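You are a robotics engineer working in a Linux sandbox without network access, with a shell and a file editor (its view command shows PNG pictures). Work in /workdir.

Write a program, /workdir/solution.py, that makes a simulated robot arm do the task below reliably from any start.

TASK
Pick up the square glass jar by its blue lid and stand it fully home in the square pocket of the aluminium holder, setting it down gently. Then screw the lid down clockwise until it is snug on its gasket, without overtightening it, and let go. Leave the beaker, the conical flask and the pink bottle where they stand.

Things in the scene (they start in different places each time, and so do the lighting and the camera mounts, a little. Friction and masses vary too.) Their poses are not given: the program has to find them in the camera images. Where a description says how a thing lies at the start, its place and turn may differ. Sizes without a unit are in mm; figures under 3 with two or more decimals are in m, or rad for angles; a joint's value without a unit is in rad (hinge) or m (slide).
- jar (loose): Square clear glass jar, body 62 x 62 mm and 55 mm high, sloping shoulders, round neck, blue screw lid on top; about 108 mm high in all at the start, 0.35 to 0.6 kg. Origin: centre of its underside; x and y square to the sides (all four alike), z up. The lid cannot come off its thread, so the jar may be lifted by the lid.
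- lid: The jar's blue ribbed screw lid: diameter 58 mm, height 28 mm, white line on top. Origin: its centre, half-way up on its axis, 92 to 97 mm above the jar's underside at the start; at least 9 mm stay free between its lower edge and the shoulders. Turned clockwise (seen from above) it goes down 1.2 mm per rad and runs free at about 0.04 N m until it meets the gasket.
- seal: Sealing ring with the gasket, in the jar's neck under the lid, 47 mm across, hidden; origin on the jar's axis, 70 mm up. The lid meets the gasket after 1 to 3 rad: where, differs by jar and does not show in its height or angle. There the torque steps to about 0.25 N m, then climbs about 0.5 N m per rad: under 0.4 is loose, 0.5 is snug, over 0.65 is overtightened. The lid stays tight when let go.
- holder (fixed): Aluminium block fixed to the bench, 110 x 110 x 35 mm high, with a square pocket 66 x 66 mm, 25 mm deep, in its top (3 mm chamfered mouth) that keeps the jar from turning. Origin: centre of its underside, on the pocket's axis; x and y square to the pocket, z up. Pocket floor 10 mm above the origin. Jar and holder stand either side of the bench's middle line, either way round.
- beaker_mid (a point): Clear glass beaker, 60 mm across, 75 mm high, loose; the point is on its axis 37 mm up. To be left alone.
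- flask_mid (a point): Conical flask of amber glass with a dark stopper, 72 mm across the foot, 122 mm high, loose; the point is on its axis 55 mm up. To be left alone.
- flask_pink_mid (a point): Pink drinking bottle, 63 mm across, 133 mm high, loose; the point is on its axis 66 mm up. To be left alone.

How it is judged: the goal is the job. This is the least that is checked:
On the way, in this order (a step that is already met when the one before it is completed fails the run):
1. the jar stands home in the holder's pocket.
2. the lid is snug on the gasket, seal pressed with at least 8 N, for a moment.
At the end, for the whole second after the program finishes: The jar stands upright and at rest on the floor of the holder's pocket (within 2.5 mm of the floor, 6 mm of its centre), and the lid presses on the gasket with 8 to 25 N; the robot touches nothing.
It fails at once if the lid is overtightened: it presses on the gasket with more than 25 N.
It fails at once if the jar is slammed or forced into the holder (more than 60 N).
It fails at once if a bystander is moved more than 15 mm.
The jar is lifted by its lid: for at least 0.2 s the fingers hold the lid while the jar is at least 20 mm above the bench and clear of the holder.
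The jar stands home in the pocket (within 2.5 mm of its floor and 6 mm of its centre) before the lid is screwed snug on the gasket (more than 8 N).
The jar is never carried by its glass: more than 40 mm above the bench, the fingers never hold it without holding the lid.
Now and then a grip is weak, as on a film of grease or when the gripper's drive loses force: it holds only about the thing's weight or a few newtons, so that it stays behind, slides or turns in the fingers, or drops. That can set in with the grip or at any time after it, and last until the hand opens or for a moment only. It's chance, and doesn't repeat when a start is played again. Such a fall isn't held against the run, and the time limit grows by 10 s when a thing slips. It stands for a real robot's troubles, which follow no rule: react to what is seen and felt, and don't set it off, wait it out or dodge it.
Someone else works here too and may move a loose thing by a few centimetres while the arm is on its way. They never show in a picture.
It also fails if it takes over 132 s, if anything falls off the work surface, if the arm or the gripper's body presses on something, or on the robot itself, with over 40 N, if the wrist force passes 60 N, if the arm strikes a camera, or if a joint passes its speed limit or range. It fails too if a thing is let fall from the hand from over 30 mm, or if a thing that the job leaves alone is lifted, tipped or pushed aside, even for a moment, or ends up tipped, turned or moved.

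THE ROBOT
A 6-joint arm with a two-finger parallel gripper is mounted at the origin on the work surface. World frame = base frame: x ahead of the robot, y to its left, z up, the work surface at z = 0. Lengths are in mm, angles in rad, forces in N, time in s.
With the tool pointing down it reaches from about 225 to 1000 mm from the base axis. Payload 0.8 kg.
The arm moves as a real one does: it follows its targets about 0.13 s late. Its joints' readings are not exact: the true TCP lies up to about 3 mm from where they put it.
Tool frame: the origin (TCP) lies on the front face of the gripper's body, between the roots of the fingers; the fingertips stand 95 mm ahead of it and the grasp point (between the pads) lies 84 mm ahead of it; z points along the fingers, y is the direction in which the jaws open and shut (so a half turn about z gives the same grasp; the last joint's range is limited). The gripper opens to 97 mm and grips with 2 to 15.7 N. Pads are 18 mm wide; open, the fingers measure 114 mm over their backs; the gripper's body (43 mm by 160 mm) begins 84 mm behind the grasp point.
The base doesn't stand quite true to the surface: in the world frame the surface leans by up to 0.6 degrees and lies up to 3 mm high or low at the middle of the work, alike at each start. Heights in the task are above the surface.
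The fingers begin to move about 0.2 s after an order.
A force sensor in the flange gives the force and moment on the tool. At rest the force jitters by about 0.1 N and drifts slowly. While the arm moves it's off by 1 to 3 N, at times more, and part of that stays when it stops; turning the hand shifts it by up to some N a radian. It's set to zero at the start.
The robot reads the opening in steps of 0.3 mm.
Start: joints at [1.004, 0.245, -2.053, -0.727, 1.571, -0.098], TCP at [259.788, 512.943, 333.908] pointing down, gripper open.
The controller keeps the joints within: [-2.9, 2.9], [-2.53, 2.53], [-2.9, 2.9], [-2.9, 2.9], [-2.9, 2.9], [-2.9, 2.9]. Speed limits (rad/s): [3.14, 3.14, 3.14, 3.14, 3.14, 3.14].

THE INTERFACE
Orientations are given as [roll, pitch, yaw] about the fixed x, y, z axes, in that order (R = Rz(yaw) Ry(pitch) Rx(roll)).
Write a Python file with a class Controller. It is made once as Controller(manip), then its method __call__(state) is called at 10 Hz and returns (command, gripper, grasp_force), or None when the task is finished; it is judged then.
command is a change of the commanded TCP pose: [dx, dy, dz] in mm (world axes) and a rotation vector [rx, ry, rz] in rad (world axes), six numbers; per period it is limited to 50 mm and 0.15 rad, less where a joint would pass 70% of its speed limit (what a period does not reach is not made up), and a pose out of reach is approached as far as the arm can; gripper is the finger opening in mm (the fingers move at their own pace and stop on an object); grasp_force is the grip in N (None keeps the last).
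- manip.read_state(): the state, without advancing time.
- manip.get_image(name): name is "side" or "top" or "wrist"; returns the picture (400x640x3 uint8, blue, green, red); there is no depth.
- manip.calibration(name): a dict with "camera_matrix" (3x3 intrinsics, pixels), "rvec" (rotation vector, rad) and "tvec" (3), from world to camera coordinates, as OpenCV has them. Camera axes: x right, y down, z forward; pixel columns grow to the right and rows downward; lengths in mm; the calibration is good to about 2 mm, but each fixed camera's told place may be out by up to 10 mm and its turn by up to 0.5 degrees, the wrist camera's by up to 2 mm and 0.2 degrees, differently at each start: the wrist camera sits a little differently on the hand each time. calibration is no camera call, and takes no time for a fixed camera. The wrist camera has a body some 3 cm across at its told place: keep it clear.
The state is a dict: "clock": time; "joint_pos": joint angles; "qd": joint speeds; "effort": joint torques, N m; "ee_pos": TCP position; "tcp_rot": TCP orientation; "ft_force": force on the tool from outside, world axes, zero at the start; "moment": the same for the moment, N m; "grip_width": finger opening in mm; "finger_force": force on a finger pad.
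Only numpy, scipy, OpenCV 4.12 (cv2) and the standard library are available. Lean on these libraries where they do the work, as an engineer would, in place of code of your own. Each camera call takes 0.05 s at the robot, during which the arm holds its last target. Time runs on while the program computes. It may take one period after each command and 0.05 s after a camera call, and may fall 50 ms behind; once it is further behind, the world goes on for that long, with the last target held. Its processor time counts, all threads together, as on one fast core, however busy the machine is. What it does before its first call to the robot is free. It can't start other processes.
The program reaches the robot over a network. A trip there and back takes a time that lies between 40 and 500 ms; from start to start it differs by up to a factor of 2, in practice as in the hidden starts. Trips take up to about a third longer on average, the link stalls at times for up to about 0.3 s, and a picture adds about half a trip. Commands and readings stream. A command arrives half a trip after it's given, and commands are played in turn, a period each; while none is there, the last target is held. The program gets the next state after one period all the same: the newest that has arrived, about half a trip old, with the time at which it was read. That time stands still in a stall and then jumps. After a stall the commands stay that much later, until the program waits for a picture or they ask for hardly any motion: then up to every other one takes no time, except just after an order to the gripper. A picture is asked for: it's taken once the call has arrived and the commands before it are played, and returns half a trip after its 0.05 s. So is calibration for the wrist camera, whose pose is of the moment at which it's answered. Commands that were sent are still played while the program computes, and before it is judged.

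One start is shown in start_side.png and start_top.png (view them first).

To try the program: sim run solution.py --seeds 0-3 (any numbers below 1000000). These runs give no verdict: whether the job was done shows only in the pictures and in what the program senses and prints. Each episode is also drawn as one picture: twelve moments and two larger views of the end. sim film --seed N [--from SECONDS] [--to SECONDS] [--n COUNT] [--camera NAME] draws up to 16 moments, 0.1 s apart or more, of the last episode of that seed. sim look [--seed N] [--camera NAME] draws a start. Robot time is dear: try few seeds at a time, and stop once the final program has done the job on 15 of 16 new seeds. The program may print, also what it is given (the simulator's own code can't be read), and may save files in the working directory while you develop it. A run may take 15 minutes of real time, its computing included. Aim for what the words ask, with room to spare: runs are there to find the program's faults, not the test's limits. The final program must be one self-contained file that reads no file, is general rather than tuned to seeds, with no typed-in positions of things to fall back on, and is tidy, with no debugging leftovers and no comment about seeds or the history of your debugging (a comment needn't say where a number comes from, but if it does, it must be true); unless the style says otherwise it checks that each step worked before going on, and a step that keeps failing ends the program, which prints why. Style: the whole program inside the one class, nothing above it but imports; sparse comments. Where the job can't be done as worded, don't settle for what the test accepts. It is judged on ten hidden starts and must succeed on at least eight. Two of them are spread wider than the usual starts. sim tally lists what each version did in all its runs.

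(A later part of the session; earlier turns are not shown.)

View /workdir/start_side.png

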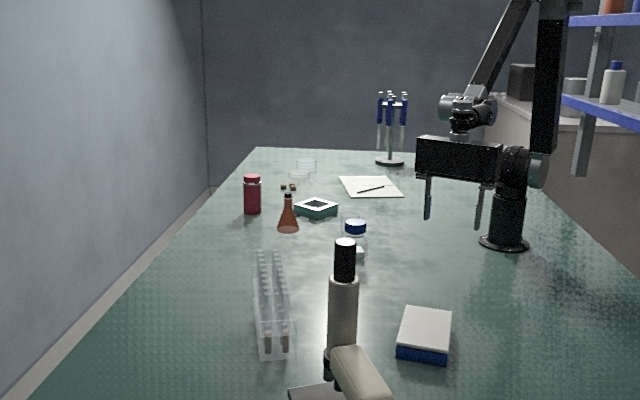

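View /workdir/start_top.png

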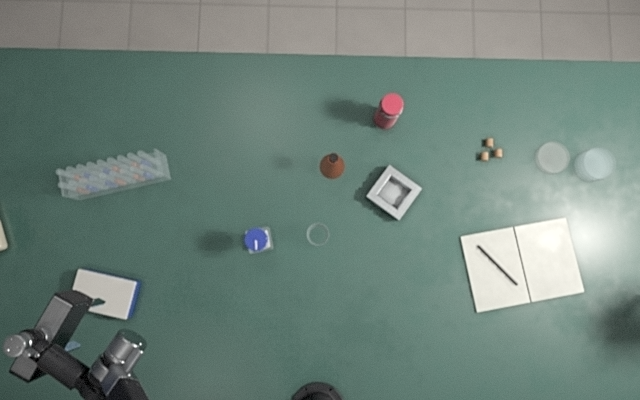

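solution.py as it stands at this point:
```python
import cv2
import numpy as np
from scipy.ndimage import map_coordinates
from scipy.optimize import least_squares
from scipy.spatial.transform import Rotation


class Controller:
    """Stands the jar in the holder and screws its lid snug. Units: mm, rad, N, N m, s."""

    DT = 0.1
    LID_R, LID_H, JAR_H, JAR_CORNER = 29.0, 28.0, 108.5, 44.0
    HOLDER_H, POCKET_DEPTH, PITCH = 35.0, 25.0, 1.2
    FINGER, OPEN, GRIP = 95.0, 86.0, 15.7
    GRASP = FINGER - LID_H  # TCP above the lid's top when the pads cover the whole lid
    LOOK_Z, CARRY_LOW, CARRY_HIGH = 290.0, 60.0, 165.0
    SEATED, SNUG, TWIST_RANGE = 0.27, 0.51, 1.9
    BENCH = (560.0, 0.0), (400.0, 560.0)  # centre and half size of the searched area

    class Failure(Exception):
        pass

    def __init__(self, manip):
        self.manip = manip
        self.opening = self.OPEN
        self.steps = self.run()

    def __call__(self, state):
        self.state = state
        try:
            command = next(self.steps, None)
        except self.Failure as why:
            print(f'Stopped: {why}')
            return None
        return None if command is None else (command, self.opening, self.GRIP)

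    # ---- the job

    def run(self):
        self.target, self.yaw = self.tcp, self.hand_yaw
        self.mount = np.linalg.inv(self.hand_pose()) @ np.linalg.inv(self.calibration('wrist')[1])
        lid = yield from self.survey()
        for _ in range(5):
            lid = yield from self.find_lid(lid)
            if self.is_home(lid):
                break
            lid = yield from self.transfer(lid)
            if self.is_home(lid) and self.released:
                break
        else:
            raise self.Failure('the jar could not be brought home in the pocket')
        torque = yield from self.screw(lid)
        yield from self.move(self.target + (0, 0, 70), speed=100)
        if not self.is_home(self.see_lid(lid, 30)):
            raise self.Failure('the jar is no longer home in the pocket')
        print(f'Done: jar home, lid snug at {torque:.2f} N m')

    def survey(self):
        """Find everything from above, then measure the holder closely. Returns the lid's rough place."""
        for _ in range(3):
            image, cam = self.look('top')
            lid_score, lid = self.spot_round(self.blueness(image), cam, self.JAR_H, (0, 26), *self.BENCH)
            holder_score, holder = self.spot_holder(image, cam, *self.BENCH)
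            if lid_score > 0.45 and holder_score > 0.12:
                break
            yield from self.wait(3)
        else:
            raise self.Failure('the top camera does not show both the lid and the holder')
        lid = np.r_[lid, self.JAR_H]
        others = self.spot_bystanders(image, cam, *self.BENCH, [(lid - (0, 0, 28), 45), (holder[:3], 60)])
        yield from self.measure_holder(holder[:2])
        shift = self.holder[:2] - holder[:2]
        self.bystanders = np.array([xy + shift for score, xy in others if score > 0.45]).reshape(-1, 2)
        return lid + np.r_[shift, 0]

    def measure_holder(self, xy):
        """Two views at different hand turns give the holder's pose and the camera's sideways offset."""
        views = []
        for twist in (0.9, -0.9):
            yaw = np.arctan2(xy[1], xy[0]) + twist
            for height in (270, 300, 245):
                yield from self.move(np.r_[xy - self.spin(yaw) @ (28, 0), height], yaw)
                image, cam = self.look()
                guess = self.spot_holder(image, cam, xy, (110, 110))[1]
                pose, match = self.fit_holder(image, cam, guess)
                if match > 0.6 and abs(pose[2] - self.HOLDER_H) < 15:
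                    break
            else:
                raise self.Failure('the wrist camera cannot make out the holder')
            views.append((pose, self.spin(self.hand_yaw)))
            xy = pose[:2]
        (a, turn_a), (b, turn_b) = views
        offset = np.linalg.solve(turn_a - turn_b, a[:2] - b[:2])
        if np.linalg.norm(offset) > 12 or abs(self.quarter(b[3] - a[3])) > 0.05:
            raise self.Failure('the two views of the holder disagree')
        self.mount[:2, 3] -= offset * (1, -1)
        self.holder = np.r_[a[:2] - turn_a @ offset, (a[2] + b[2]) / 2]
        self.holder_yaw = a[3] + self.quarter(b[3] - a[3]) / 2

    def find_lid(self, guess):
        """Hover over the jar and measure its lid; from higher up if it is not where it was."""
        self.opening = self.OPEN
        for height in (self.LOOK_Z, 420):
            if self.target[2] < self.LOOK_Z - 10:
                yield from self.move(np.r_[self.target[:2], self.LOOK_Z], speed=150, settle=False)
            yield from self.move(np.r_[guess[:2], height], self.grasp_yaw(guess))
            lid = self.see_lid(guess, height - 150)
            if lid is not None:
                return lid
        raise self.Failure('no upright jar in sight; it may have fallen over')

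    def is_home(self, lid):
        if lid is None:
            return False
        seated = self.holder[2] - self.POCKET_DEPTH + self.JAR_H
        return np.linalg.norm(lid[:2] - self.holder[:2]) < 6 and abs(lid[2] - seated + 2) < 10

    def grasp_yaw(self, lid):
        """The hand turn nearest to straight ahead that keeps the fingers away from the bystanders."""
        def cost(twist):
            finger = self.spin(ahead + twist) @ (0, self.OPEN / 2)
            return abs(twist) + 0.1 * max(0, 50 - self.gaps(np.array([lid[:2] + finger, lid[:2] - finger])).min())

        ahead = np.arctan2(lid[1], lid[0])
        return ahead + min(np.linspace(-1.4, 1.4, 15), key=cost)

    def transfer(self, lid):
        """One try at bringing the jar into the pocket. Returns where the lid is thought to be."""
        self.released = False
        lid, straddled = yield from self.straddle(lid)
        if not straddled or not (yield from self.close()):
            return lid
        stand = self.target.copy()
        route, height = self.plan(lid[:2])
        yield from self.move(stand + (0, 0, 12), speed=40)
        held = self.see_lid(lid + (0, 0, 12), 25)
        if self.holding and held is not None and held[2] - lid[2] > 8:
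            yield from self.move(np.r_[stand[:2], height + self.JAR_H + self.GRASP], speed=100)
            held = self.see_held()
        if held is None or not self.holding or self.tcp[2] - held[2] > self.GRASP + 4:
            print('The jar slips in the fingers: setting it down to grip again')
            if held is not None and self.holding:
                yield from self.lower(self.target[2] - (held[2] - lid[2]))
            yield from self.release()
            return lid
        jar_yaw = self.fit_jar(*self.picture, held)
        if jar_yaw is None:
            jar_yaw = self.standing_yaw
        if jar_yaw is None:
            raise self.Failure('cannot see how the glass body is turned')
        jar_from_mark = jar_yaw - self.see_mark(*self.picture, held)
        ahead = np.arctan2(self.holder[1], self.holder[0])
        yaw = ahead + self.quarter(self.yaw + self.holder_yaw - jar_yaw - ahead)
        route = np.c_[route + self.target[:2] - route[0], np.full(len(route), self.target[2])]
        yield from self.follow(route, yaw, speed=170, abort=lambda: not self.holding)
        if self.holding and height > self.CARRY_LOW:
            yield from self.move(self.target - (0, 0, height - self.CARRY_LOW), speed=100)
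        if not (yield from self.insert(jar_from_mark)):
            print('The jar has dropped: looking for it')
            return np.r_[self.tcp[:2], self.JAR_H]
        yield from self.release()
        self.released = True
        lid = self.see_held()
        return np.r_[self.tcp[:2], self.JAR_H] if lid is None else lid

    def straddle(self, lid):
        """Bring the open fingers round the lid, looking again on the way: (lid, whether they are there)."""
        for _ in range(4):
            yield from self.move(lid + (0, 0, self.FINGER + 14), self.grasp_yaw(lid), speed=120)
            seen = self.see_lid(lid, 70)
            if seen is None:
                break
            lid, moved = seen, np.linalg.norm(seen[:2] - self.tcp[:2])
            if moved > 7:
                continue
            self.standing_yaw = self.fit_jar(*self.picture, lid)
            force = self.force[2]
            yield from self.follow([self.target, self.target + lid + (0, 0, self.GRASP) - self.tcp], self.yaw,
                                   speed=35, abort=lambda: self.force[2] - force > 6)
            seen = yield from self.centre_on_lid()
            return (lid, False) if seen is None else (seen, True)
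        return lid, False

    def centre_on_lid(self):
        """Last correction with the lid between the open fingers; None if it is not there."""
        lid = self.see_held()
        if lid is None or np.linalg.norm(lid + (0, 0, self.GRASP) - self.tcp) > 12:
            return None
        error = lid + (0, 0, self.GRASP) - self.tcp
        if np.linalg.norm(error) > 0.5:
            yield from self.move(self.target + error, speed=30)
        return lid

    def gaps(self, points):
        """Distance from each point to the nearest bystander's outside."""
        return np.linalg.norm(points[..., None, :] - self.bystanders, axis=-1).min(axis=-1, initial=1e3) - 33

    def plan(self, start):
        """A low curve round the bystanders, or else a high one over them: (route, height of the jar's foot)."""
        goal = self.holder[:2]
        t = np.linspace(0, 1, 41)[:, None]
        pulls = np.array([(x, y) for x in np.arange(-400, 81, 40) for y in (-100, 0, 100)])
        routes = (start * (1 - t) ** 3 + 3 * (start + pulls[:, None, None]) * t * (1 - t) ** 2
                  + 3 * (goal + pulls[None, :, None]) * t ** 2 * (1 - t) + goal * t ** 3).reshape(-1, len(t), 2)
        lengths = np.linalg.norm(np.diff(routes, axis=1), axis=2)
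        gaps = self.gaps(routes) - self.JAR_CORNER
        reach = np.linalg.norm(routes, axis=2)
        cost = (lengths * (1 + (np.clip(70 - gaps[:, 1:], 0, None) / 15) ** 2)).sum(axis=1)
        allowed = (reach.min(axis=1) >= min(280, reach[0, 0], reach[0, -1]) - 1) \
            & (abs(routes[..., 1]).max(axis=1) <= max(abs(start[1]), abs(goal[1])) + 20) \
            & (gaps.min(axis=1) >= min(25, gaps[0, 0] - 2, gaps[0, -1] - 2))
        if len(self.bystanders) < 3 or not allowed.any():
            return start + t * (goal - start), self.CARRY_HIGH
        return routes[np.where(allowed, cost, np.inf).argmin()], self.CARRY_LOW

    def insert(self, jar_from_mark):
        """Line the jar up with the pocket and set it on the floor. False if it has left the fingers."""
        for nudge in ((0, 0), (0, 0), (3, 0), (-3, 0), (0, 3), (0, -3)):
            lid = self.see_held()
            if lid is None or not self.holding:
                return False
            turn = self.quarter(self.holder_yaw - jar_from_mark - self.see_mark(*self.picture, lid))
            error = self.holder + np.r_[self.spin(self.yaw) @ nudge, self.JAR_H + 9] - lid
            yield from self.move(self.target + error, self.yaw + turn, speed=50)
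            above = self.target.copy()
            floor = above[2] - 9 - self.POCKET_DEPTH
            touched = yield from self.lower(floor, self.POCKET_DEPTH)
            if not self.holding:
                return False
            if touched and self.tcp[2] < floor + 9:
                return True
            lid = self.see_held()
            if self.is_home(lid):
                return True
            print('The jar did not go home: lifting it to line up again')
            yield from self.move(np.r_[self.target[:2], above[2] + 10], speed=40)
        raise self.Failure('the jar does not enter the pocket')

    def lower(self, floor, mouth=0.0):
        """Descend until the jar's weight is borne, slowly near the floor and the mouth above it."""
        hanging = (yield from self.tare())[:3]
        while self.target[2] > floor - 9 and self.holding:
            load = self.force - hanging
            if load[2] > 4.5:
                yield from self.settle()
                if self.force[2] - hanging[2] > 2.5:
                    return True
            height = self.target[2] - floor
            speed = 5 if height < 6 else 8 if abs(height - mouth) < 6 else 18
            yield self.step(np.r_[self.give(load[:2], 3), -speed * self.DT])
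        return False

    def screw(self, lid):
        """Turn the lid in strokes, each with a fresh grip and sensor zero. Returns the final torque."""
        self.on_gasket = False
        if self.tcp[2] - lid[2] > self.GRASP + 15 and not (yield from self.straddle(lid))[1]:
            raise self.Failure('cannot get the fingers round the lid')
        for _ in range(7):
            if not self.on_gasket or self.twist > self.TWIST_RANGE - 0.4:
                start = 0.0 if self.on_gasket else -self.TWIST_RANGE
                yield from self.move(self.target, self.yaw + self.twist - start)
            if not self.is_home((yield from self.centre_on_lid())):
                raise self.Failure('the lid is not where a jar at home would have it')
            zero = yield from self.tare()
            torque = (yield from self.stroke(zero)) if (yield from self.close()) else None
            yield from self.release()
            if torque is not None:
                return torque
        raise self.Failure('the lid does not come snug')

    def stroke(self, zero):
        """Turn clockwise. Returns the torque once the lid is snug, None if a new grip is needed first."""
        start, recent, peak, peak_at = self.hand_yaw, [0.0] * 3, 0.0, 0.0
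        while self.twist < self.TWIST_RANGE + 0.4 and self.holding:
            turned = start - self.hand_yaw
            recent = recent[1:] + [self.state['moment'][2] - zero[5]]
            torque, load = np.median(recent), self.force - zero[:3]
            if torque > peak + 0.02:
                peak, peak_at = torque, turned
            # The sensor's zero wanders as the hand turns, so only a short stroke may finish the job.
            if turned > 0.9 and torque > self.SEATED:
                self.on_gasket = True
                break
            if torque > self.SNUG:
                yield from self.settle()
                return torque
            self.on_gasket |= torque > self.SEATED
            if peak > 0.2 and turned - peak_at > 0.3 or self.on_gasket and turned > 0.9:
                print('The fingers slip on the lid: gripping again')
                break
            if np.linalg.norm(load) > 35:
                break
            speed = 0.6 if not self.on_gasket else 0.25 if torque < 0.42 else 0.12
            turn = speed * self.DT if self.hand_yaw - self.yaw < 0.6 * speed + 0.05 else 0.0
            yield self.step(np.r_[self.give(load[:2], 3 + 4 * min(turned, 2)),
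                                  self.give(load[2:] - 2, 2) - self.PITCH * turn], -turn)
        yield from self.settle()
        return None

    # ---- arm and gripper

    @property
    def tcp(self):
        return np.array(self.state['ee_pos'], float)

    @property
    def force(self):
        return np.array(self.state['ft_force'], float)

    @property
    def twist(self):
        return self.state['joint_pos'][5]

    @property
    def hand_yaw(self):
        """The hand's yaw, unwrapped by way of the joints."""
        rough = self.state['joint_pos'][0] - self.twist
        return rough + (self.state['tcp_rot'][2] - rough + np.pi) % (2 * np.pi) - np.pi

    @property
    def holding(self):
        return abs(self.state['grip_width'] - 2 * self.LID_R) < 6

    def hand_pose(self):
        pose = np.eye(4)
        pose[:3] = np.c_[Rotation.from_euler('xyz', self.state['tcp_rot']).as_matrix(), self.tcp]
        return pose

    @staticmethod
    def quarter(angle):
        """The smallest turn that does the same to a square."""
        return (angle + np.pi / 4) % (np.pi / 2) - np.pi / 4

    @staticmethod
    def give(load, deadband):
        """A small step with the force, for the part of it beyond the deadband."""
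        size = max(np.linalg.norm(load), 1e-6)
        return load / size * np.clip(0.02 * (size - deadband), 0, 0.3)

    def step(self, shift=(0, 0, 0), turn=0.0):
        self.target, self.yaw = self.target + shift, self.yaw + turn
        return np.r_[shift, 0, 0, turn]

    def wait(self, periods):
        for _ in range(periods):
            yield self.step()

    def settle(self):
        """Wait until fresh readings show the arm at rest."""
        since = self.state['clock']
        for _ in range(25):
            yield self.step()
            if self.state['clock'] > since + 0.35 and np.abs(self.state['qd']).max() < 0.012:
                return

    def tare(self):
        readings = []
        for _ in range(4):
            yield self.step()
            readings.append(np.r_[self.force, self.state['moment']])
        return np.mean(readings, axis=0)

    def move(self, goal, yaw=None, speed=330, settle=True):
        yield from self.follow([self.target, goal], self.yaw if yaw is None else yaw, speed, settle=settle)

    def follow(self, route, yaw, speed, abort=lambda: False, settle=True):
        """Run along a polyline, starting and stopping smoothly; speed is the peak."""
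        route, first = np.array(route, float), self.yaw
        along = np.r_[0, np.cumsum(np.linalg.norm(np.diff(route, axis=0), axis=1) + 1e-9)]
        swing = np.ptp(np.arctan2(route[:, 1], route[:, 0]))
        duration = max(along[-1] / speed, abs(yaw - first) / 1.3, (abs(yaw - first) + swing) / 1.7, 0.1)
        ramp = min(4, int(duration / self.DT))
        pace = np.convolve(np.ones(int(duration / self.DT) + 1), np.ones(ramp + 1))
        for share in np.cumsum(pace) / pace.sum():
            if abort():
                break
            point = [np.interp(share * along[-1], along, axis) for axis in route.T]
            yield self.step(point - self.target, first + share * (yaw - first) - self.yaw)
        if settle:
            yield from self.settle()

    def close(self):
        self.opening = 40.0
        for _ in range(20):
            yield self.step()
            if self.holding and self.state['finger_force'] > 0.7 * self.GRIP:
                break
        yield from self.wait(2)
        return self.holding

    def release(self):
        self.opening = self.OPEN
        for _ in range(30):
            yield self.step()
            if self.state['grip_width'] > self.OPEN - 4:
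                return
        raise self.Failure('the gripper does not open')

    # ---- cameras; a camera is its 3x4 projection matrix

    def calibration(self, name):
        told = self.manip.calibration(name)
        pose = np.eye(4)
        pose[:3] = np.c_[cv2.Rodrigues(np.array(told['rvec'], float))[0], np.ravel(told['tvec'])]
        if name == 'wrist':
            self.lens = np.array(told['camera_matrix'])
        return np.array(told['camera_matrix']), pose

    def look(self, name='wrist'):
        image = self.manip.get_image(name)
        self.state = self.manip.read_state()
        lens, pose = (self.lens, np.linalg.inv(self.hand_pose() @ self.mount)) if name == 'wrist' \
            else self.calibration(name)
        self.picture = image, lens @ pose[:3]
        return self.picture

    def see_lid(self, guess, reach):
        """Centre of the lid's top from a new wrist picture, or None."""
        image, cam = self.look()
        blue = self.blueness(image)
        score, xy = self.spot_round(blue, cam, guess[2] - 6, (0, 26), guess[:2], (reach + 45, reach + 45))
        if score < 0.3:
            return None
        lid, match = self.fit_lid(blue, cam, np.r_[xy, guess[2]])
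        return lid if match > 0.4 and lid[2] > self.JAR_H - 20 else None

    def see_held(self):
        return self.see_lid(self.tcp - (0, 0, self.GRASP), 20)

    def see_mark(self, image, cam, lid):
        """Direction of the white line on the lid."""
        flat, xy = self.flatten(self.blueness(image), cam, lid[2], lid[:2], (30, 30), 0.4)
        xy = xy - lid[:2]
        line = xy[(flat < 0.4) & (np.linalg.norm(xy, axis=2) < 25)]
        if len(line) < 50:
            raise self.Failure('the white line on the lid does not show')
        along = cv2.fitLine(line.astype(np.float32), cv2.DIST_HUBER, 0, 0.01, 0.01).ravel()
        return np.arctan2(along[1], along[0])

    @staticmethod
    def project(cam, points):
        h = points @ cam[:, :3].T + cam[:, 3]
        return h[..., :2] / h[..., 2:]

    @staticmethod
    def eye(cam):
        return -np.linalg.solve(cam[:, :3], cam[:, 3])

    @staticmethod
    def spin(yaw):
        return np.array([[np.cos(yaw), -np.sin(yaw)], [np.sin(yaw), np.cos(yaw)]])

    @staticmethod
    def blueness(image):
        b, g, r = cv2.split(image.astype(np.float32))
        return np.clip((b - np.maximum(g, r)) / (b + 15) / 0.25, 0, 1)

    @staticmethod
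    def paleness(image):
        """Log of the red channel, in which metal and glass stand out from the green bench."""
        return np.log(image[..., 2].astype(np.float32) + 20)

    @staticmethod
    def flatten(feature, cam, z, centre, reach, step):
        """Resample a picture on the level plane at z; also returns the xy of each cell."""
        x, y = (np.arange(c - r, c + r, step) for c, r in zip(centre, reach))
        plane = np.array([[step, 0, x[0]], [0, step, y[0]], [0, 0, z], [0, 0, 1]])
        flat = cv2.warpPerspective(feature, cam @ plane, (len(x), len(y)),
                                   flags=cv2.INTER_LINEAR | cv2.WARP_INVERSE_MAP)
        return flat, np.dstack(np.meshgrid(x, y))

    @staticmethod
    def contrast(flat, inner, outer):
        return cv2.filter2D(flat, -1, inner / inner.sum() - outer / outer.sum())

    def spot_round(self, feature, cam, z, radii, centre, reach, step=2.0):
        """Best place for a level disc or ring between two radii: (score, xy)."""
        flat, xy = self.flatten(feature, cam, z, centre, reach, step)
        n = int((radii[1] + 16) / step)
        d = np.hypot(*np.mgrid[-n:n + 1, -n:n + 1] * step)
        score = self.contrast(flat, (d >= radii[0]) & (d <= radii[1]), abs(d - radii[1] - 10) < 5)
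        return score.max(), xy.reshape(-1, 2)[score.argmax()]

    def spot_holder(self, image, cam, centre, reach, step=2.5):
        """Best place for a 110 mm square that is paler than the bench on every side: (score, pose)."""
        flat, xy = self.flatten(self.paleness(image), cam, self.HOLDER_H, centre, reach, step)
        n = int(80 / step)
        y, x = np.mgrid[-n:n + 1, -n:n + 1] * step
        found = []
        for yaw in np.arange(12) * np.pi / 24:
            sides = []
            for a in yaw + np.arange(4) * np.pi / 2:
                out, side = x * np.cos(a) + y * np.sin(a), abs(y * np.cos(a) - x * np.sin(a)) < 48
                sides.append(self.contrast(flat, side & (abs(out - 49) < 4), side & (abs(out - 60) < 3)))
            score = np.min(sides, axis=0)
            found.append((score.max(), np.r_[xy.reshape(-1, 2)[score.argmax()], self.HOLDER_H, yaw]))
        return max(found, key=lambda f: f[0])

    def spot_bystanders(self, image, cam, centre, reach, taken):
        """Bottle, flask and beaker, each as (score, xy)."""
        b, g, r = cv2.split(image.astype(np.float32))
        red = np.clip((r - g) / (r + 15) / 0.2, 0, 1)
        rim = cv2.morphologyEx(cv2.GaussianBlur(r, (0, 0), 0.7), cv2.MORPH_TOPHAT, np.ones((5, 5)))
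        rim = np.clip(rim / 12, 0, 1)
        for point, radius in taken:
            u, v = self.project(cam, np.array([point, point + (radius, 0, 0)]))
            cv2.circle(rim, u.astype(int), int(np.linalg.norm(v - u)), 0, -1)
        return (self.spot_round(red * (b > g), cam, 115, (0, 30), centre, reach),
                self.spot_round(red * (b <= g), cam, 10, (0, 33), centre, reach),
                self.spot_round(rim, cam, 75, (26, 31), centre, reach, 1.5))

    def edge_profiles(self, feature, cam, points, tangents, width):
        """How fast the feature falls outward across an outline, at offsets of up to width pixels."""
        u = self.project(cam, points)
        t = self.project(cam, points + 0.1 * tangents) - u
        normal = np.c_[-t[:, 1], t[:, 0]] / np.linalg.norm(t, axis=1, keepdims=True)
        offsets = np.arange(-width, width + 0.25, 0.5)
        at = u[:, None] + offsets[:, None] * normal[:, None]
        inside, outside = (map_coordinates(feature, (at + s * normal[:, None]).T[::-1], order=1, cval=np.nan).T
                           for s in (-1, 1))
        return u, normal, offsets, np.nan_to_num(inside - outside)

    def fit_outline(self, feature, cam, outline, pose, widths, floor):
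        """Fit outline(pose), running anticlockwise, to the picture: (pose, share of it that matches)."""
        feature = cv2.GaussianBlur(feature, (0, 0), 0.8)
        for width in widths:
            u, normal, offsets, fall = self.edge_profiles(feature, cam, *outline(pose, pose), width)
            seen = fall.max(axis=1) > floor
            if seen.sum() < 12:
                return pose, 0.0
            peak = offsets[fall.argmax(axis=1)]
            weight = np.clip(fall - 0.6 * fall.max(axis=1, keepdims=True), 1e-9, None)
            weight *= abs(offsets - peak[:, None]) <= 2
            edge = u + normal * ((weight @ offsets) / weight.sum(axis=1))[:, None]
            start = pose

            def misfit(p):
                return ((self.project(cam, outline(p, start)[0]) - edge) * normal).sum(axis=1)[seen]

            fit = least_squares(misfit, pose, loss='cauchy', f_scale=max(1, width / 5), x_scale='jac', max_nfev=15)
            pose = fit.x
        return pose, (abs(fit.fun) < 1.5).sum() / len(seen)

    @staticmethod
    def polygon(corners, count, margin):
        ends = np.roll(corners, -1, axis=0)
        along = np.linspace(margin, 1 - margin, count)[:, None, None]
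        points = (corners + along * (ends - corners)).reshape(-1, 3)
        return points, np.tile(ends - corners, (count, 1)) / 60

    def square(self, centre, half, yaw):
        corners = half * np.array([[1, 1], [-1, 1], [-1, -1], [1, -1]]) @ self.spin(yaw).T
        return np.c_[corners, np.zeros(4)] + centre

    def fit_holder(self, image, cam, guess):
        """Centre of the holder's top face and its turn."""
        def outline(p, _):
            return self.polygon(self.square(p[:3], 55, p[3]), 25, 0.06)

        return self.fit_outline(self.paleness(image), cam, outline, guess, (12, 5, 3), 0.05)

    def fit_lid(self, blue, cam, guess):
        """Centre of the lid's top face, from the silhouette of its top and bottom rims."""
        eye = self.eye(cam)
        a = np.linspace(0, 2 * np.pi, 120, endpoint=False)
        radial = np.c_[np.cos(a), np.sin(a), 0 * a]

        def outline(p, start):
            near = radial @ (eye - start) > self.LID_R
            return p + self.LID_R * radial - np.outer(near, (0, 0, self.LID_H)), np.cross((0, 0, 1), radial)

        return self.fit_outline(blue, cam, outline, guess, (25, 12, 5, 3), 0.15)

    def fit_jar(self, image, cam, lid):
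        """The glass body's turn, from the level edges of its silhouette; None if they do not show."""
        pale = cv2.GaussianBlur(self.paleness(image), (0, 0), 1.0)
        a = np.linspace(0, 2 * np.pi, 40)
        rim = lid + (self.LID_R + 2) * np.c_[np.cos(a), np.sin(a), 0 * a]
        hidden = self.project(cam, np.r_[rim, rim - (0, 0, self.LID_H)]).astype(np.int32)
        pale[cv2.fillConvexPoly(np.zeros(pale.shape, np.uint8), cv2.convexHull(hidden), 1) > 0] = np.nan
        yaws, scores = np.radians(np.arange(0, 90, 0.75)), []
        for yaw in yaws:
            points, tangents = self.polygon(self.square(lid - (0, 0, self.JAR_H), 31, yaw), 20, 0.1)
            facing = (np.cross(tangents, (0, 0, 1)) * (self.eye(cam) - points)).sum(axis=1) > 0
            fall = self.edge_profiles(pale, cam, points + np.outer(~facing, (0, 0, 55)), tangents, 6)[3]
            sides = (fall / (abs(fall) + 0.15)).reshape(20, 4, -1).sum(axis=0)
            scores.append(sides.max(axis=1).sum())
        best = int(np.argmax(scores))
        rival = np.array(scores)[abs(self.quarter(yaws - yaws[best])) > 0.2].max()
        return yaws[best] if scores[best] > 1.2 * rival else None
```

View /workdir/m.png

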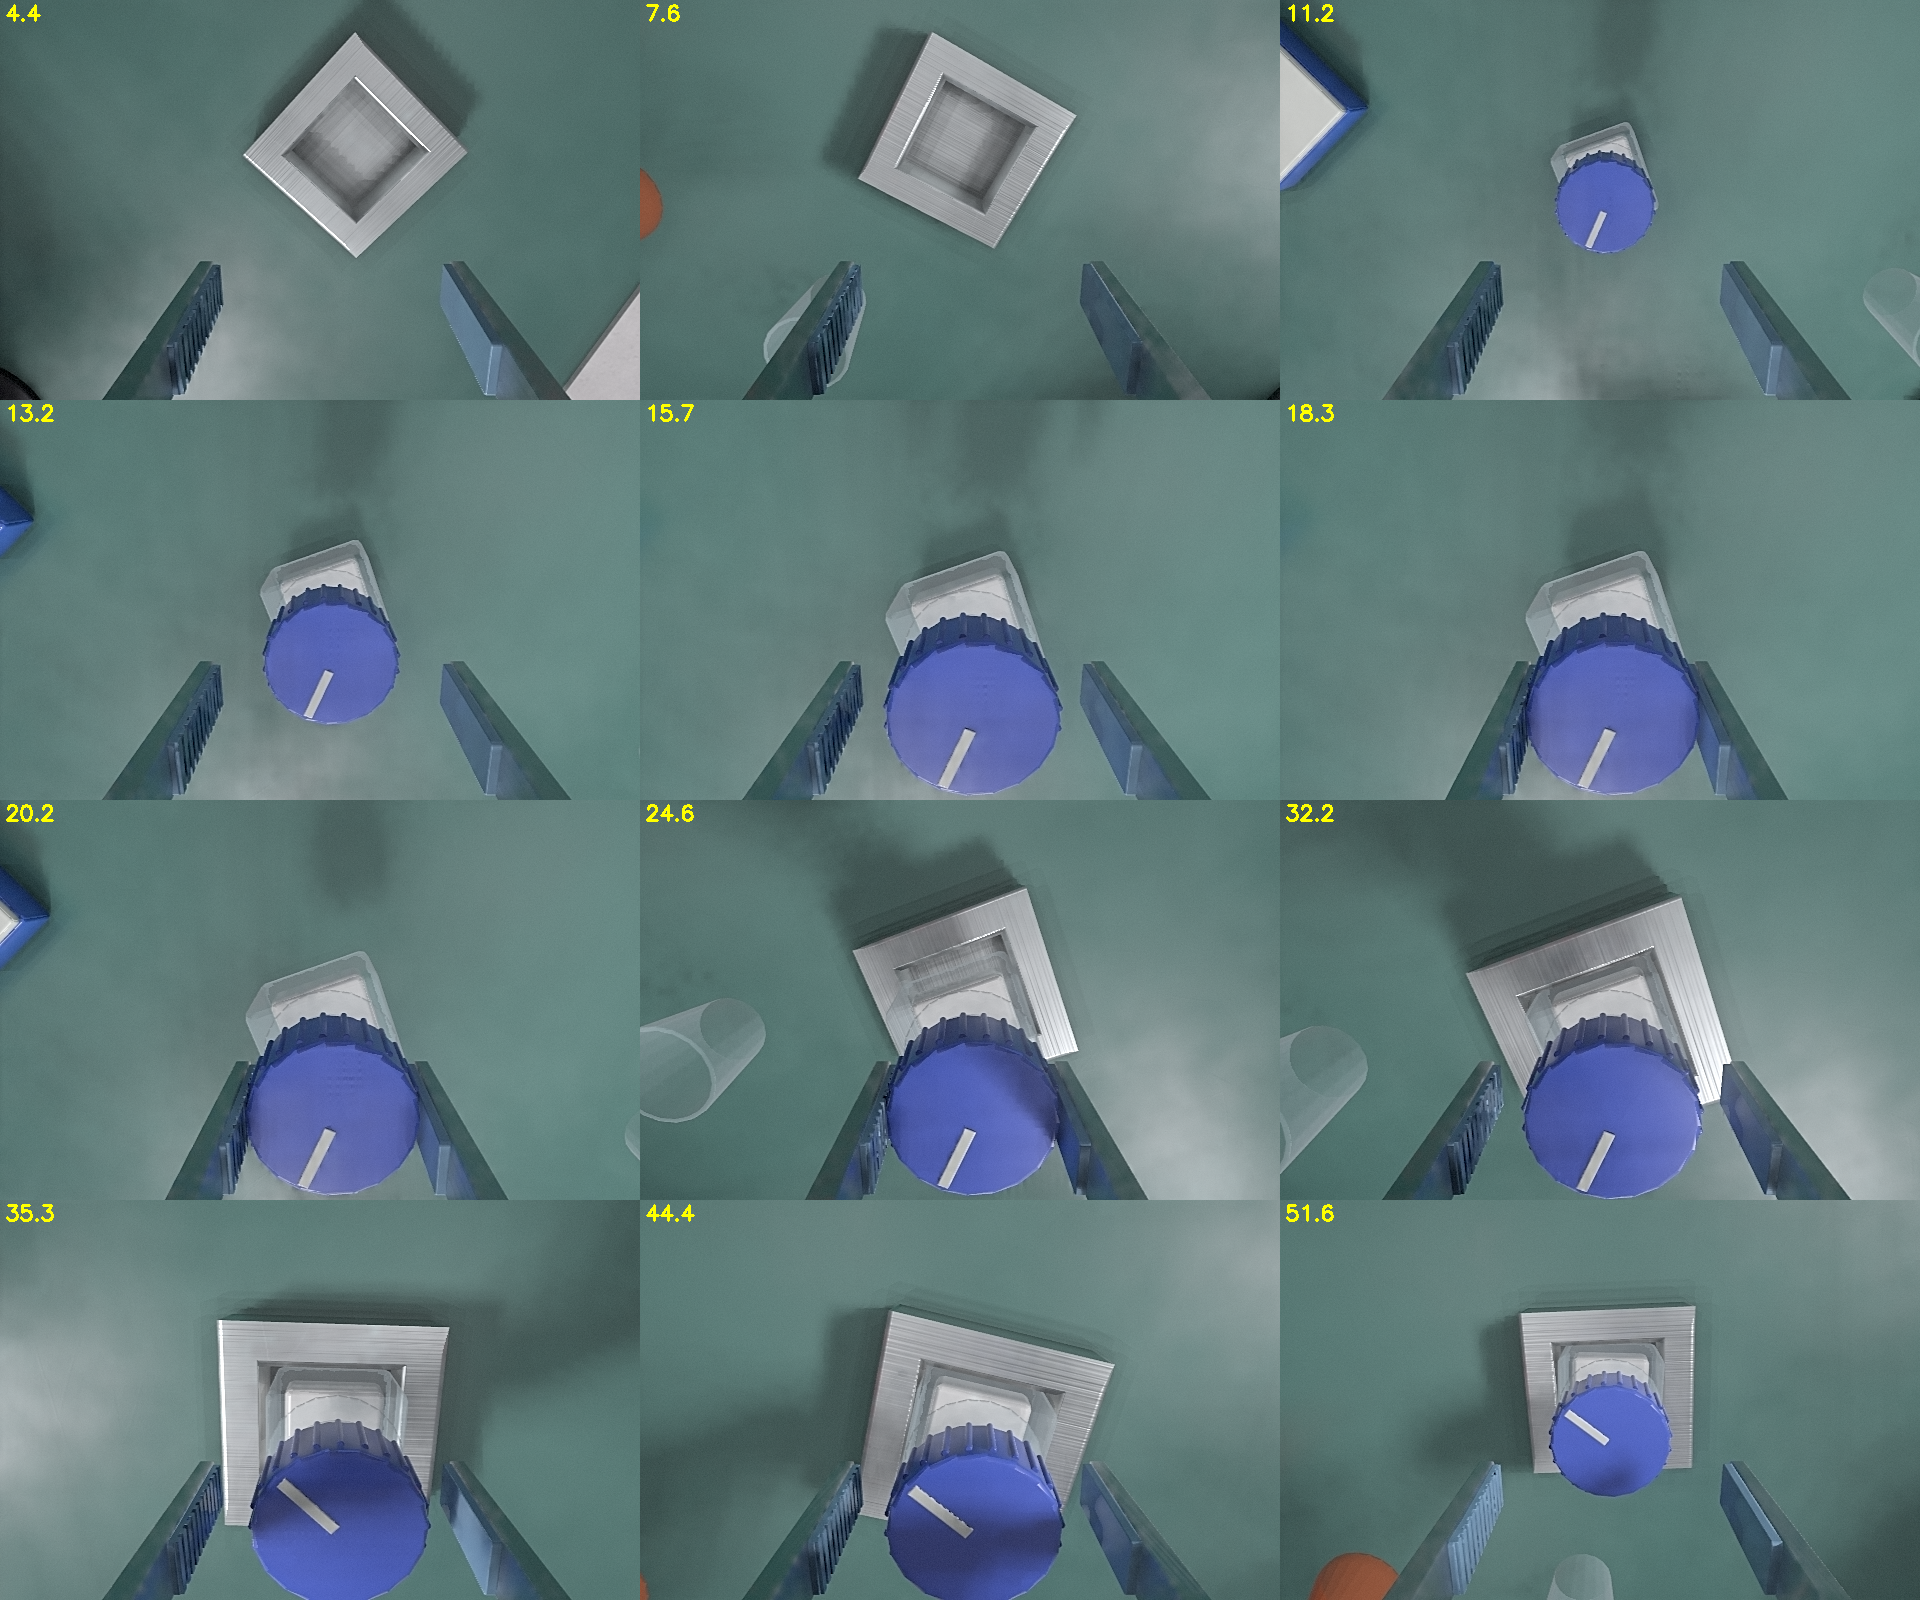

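```bash
cd /workdir; python3 - <<'E'
s=open('head.py').read()
def rep(a,b):
    global s
    assert s.count(a)==1,a
    s=s.replace(a,b)
a=s.index("    def lower(");b=s.index("    # ---- arm and gripper")
s=s[:a]+'''    def lower(self, floor, mouth=0.0):
        """Descend until the jar's weight is borne, slowly near the floor and the mouth above it."""
        hanging = (yield from self.tare())[:3]
        while self.target[2] > floor - 10 and self.holding:
            load = self.force - hanging
            if load[2] > 2.5:
                yield from self.settle()
                if self.force[2] - hanging[2] > 2.5:
                    return True
            height = self.target[2] - floor
            speed = 3 if height < 4 else 6 if abs(height - mouth) < 5 else 16
            yield self.step(np.r_[self.give(load[:2], 3), -speed * self.DT])
        return False

    def screw(self, lid):
        """Turn the lid in strokes, each with a fresh grip and sensor zero. Returns the final torque."""
        self.on_gasket = False
        for _ in range(8):
            if np.linalg.norm(lid + (0, 0, self.GRASP) - self.tcp) > 8:
                yield from self.straddle(lid)
            if not self.on_gasket or self.twist > self.TWIST_RANGE - 0.4:
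                start = 0.0 if self.on_gasket else -self.TWIST_RANGE
                yield from self.move(self.target, self.yaw + self.twist - start)
            lid = yield from self.centre_on_lid()
            if lid is None:
                lid = yield from self.find_lid(self.holder + (0, 0, self.JAR_H - self.POCKET_DEPTH))
                continue
            if not self.is_home(lid):
                raise self.Failure('the jar is no longer home in the pocket')
            zero = yield from self.tare()
            torque = (yield from self.stroke(zero)) if (yield from self.close()) else None
            yield from self.release()
            if torque is not None:
                return torque
        raise self.Failure('the lid does not come snug')

    def stroke(self, zero):
        """Turn clockwise. Returns the torque once the lid is snug, None if a new grip is needed first."""
        start, readings, peak, peak_at = self.hand_yaw, [], 0.0, 0.0
        slack = self.hand_yaw - self.yaw
        for _ in range(200):
            turned, lead = start - self.hand_yaw, self.hand_yaw - self.yaw - slack
            readings.append(self.state['moment'][2] - zero[5])
            torque, load = np.median(readings[-3:]), self.force - zero[:3]
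            self.on_gasket |= torque > self.SEATED or readings[-1] - np.median(readings[-15:]) > 0.15
            if torque > peak + 0.02:
                peak, peak_at = torque, turned
            # The sensor's zero wanders as the hand turns, so only a short stroke may finish the job.
            if self.on_gasket and turned > 0.8:
                break
            if torque > self.SNUG - 0.015 and lead < 0.03:
                return torque
            if peak > 0.2 and turned - peak_at > 0.3 or not self.firm:
                print('The fingers slip on the lid: gripping again')
                break
            if self.twist > self.TWIST_RANGE + 0.3 or np.linalg.norm(load) > 35:
                break
            # Orders still on their way count as made, so that a late link cannot overtighten.
            if self.on_gasket:
                turn = np.clip(min((self.SNUG - torque) / self.GASKET_RATE, 0.11) - lead, 0, 0.02)
            else:
                turn = np.clip(0.26 - lead, 0, 0.05)
            yield self.step(np.r_[self.give(load[:2], 3 + 4 * min(turned, 2)),
                                  self.give(load[2:] - 2, 2) - self.PITCH * turn], -turn)
        yield from self.settle()
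        return None

'''+s[b:]
rep("SEATED, SNUG, TWIST_RANGE = 0.27, 0.51, 1.9","SEATED, SNUG, GASKET_RATE, TWIST_RANGE = 0.24, 0.52, 0.5, 1.9")
rep("since + 0.35","since + 0.6")
rep("""    def hand_pose(""","""    @property
    def firm(self):
        return self.holding and self.state['finger_force'] > 0.6 * self.GRIP

    def hand_pose(""")
rep("""            if self.holding and self.state['finger_force'] > 0.7 * self.GRIP:
                break
        yield from self.wait(2)
        return self.holding""","""            if self.firm:
                break
        yield from self.wait(2)
        return self.firm""")
rep("""        if not straddled or not (yield from self.close()):
            return lid
""","""        if not straddled:
            return lid
        if not (yield from self.close()):
            print('The grip is not firm: opening to grip again')
            yield from self.release()
            return lid
""")
open('head.py','w').write(s)
E
python3 build.py; cat solution.py wrap.py > dev.py; sim run dev.py --seeds 2-5
```

```text
seed 2: ran (65.85 s, 0.74 s of it while the program computed)
  peaks (forces smoothed over 0.04 s; joint_speed as a share of its limit): {'wrist_N': 11.17, 'joint_speed': 0.42}; upsets: ['jar was moved 19 mm at 11.1 s']
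  printed:
    4.5 holder [616.51 276.95  32.08   0.94] 1.0
    8.0 holder [614.05 281.41  32.4    0.94] 1.0
    8.0 H [617.05 280.15  32.24] 54.1 top [625.  282.5] off [ 3.24 -0.27]
    12.2 lid [ 405.9 -340.4  112.3] 0.88 hand [  21.46    2.01 -178.47]
    14.5 lid [ 405.88 -339.69  109.59] 0.78 hand [  -0.25    0.15 -112.36]
    14.5 jar 24.8
    17.5 lid [ 405.83 -339.41  109.  ] 0.68 hand [ -0.43   0.32 -67.76]
    19.5 plan 60.0 gap 72.0 n 3
    21.7 lid [ 405.84 -338.16  119.85] 0.72 hand [ -0.73   0.62 -68.06]
    24.0 lid [ 405.33 -338.5   167.95] 0.75 hand [ -0.86   0.58 -68.19]
    24.0 jar 24.8
    24.0 mark-hand 65.7
    30.5 lid [616.23 280.58 168.11] 0.70 hand [ -0.93   0.26 -68.15]
    30.5 mark-hand 65.1
    39.3 lower True -1.6
    40.8 lid [617.86 280.68 113.63] 0.69 hand [ -0.21   0.78 -65.47]
    44.7 lid [619.58 279.29 114.01] 0.61 hand [ -1.6   -1.01 -64.94]
    53.7 stroke None turned 2.25 now 0.37 [-9.66  0.53  6.24]
    55.2 lid [618.25 281.82 111.46] 0.58 hand [ -2.34   2.53 -64.5 ]
    60.9 stroke 0.5159646783054727 turned 0.39 now 0.52 [-5.5  -0.7   4.47]
    64.4 lid [617.   281.18 112.47] 0.85 hand [   0.5     0.18 -135.29]
    Done: jar home, lid snug at 0.52 N m
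    d/r_617_280.pk
seed 3: ran (61.94 s, 0.72 s of it while the program computed)
  peaks (forces smoothed over 0.04 s; joint_speed as a share of its limit): {'wrist_N': 12.67, 'joint_speed': 0.43}; upsets: ['jar was moved 25 mm at 2.4 s']
  printed:
    5.5 holder [ 389.5  -212.65   36.73    1.09] 0.96
    9.1 holder [ 391.37 -210.67   36.16    1.09] 0.96
    9.1 H [ 391.23 -212.41   36.45] 62.6 top [ 390. -220.] off [1.69 0.43]
    13.3 lid [339.17 273.77 108.06] 0.95 hand [   1.73   23.4  -182.72]
    15.8 lid [338.88 273.84 106.23] 0.88 hand [  -0.51    0.13 -111.68]
    15.8 jar 64.5
    18.8 lid [338.62 273.72 105.41] 0.86 hand [ -0.29   0.17 -67.8 ]
    20.9 plan 60.0 gap 67.0 n 3
    22.9 lid [338.43 273.88 117.1 ] 0.76 hand [  0.04  -0.06 -67.15]
    25.3 lid [338.6  273.54 168.94] 0.77 hand [  0.01  -0.05 -67.19]
    25.3 jar 65.2
    25.3 mark-hand 140.7
    30.0 lid [ 391.59 -212.74  169.51] 0.70 hand [  0.6    0.07 -66.79]
    30.0 mark-hand 140.4
    38.2 lower True -2.1
    39.7 lid [ 392.69 -213.46  118.  ] 0.77 hand [  2.35   0.63 -64.06]
    43.4 lid [ 392.48 -214.18  116.8 ] 0.74 hand [ -1.57  -2.33 -65.24]
    50.0 stroke None turned 1.28 now 0.37 [-5.93  4.28  9.61]
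    51.7 lid [ 391.76 -214.46  115.16] 0.80 hand [ -1.39   0.24 -66.09]
    57.1 stroke 0.5122136115066764 turned 0.34 now 0.52 [-0.16  6.4   5.1 ]
    60.4 lid [ 392.22 -212.68  117.33] 0.90 hand [   0.99    0.68 -134.65]
    Done: jar home, lid snug at 0.51 N m
    d/r_391_-212.pk
seed 4: ran (55.45 s, 0.75 s of it while the program computed)
  peaks (forces smoothed over 0.04 s; joint_speed as a share of its limit): {'wrist_N': 8.29, 'joint_speed': 0.43}
  printed:
    3.7 holder [558.62 299.38  30.77   1.12] 0.94
    6.9 holder [558.03 301.6   30.92   1.12] 0.95
    6.9 H [559.2  300.72  30.84] 64.0 top [552.5 300. ] off [1.43 0.34]
    10.6 lid [ 529.5  -276.83  107.28] 0.93 hand [   7.72   -5.18 -183.5 ]
    12.8 lid [ 529.31 -276.29  104.49] 0.84 hand [  -0.52    0.08 -112.72]
    12.8 jar 57.0
    15.7 lid [ 529.38 -276.13  104.18] 0.78 hand [  0.05   0.17 -67.21]
    16.6 plan 60.0 gap 67.0 n 3
    18.5 lid [ 528.82 -275.93  115.5 ] 0.75 hand [ -0.36   0.12 -67.62]
    20.6 lid [ 528.97 -275.98  168.59] 0.77 hand [ -0.31   0.12 -67.58]
    20.6 jar 57.0
    20.6 mark-hand 86.5
    26.8 lid [558.53 299.82 168.11] 0.73 hand [ -0.84   0.24 -68.16]
    26.8 mark-hand 86.7
    35.0 lower True -3.2
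    36.3 lid [560.04 301.28 110.84] 0.82 hand [ -0.37  -0.26 -65.79]
    38.8 lid [561.08 301.5  111.29] 0.78 hand [ -1.12  -1.31 -64.83]
    44.9 stroke None turned 1.42 now 0.40 [-9.65 -1.56  1.57]
    46.1 lid [559.41 300.63 109.68] 0.79 hand [ -2.45   1.28 -66.17]
    50.9 stroke 0.5095221650311434 turned 0.32 now 0.53 [-1.84  2.68  0.79]
    54.0 lid [559.79 301.07 111.44] 0.82 hand [   1.13    0.19 -134.16]
    Done: jar home, lid snug at 0.51 N m
    d/r_559_301.pk
seed 5: ran (58.05 s, 0.72 s of it while the program computed)
  peaks (forces smoothed over 0.04 s; joint_speed as a share of its limit): {'wrist_N': 8.18, 'joint_speed': 0.43}
  printed:
    5.3 holder [ 533.27 -246.66   30.4     0.93] 0.65
    8.4 holder [ 532.69 -246.15   33.05    0.93] 0.98
    8.4 H [ 533.18 -246.17   31.72] 53.3 top [ 527.5 -242.5] off [ 0.14 -0.47]
    11.2 lid [509.12  75.91 106.49] 0.96 hand [  -2.44    0.27 -183.97]
    13.5 lid [508.95  76.4  105.29] 0.93 hand [  -0.5     0.1  -111.14]
    13.5 jar 55.5
    16.4 lid [508.49  76.67 104.45] 0.84 hand [ -0.35   0.   -67.72]
    18.2 plan 60.0 gap 30.0 n 3
    20.2 lid [508.83  76.85 116.68] 0.79 hand [  0.31   0.36 -66.68]
    22.3 lid [508.73  76.88 169.36] 0.78 hand [  0.24   0.37 -66.76]
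    22.3 jar 59.3
    22.3 mark-hand 9.7
    26.6 lid [ 533.72 -246.27  169.72] 0.79 hand [  0.23   0.35 -66.83]
    26.6 mark-hand 9.5
    33.6 lower True 1.5
    34.9 lid [ 533.7  -246.15  115.86] 0.88 hand [  0.79   0.29 -64.88]
    37.9 lid [ 534.02 -247.61  115.93] 0.82 hand [ -1.21  -1.47 -64.74]
    47.0 stroke None turned 2.73 now 0.23 [-1.3   3.25  2.55]
    48.3 lid [ 534.47 -246.09  112.45] 0.66 hand [ -2.37   0.19 -64.11]
    53.4 stroke 0.5060500336675474 turned 0.42 now 0.51 [1.18 4.46 4.16]
    56.6 lid [ 533.99 -245.89  115.32] 0.91 hand [   0.75    0.77 -132.92]
    Done: jar home, lid snug at 0.51 N m
    d/r_533_-246.pk
seed 2 drawn, picture: /workdir/pics/film_9_2.png
seed 3 drawn, picture: /workdir/pics/film_9_3.png
seed 4 drawn, picture: /workdir/pics/film_9_4.png
seed 5 drawn, picture: /workdir/pics/film_9_5.png
4 run
```

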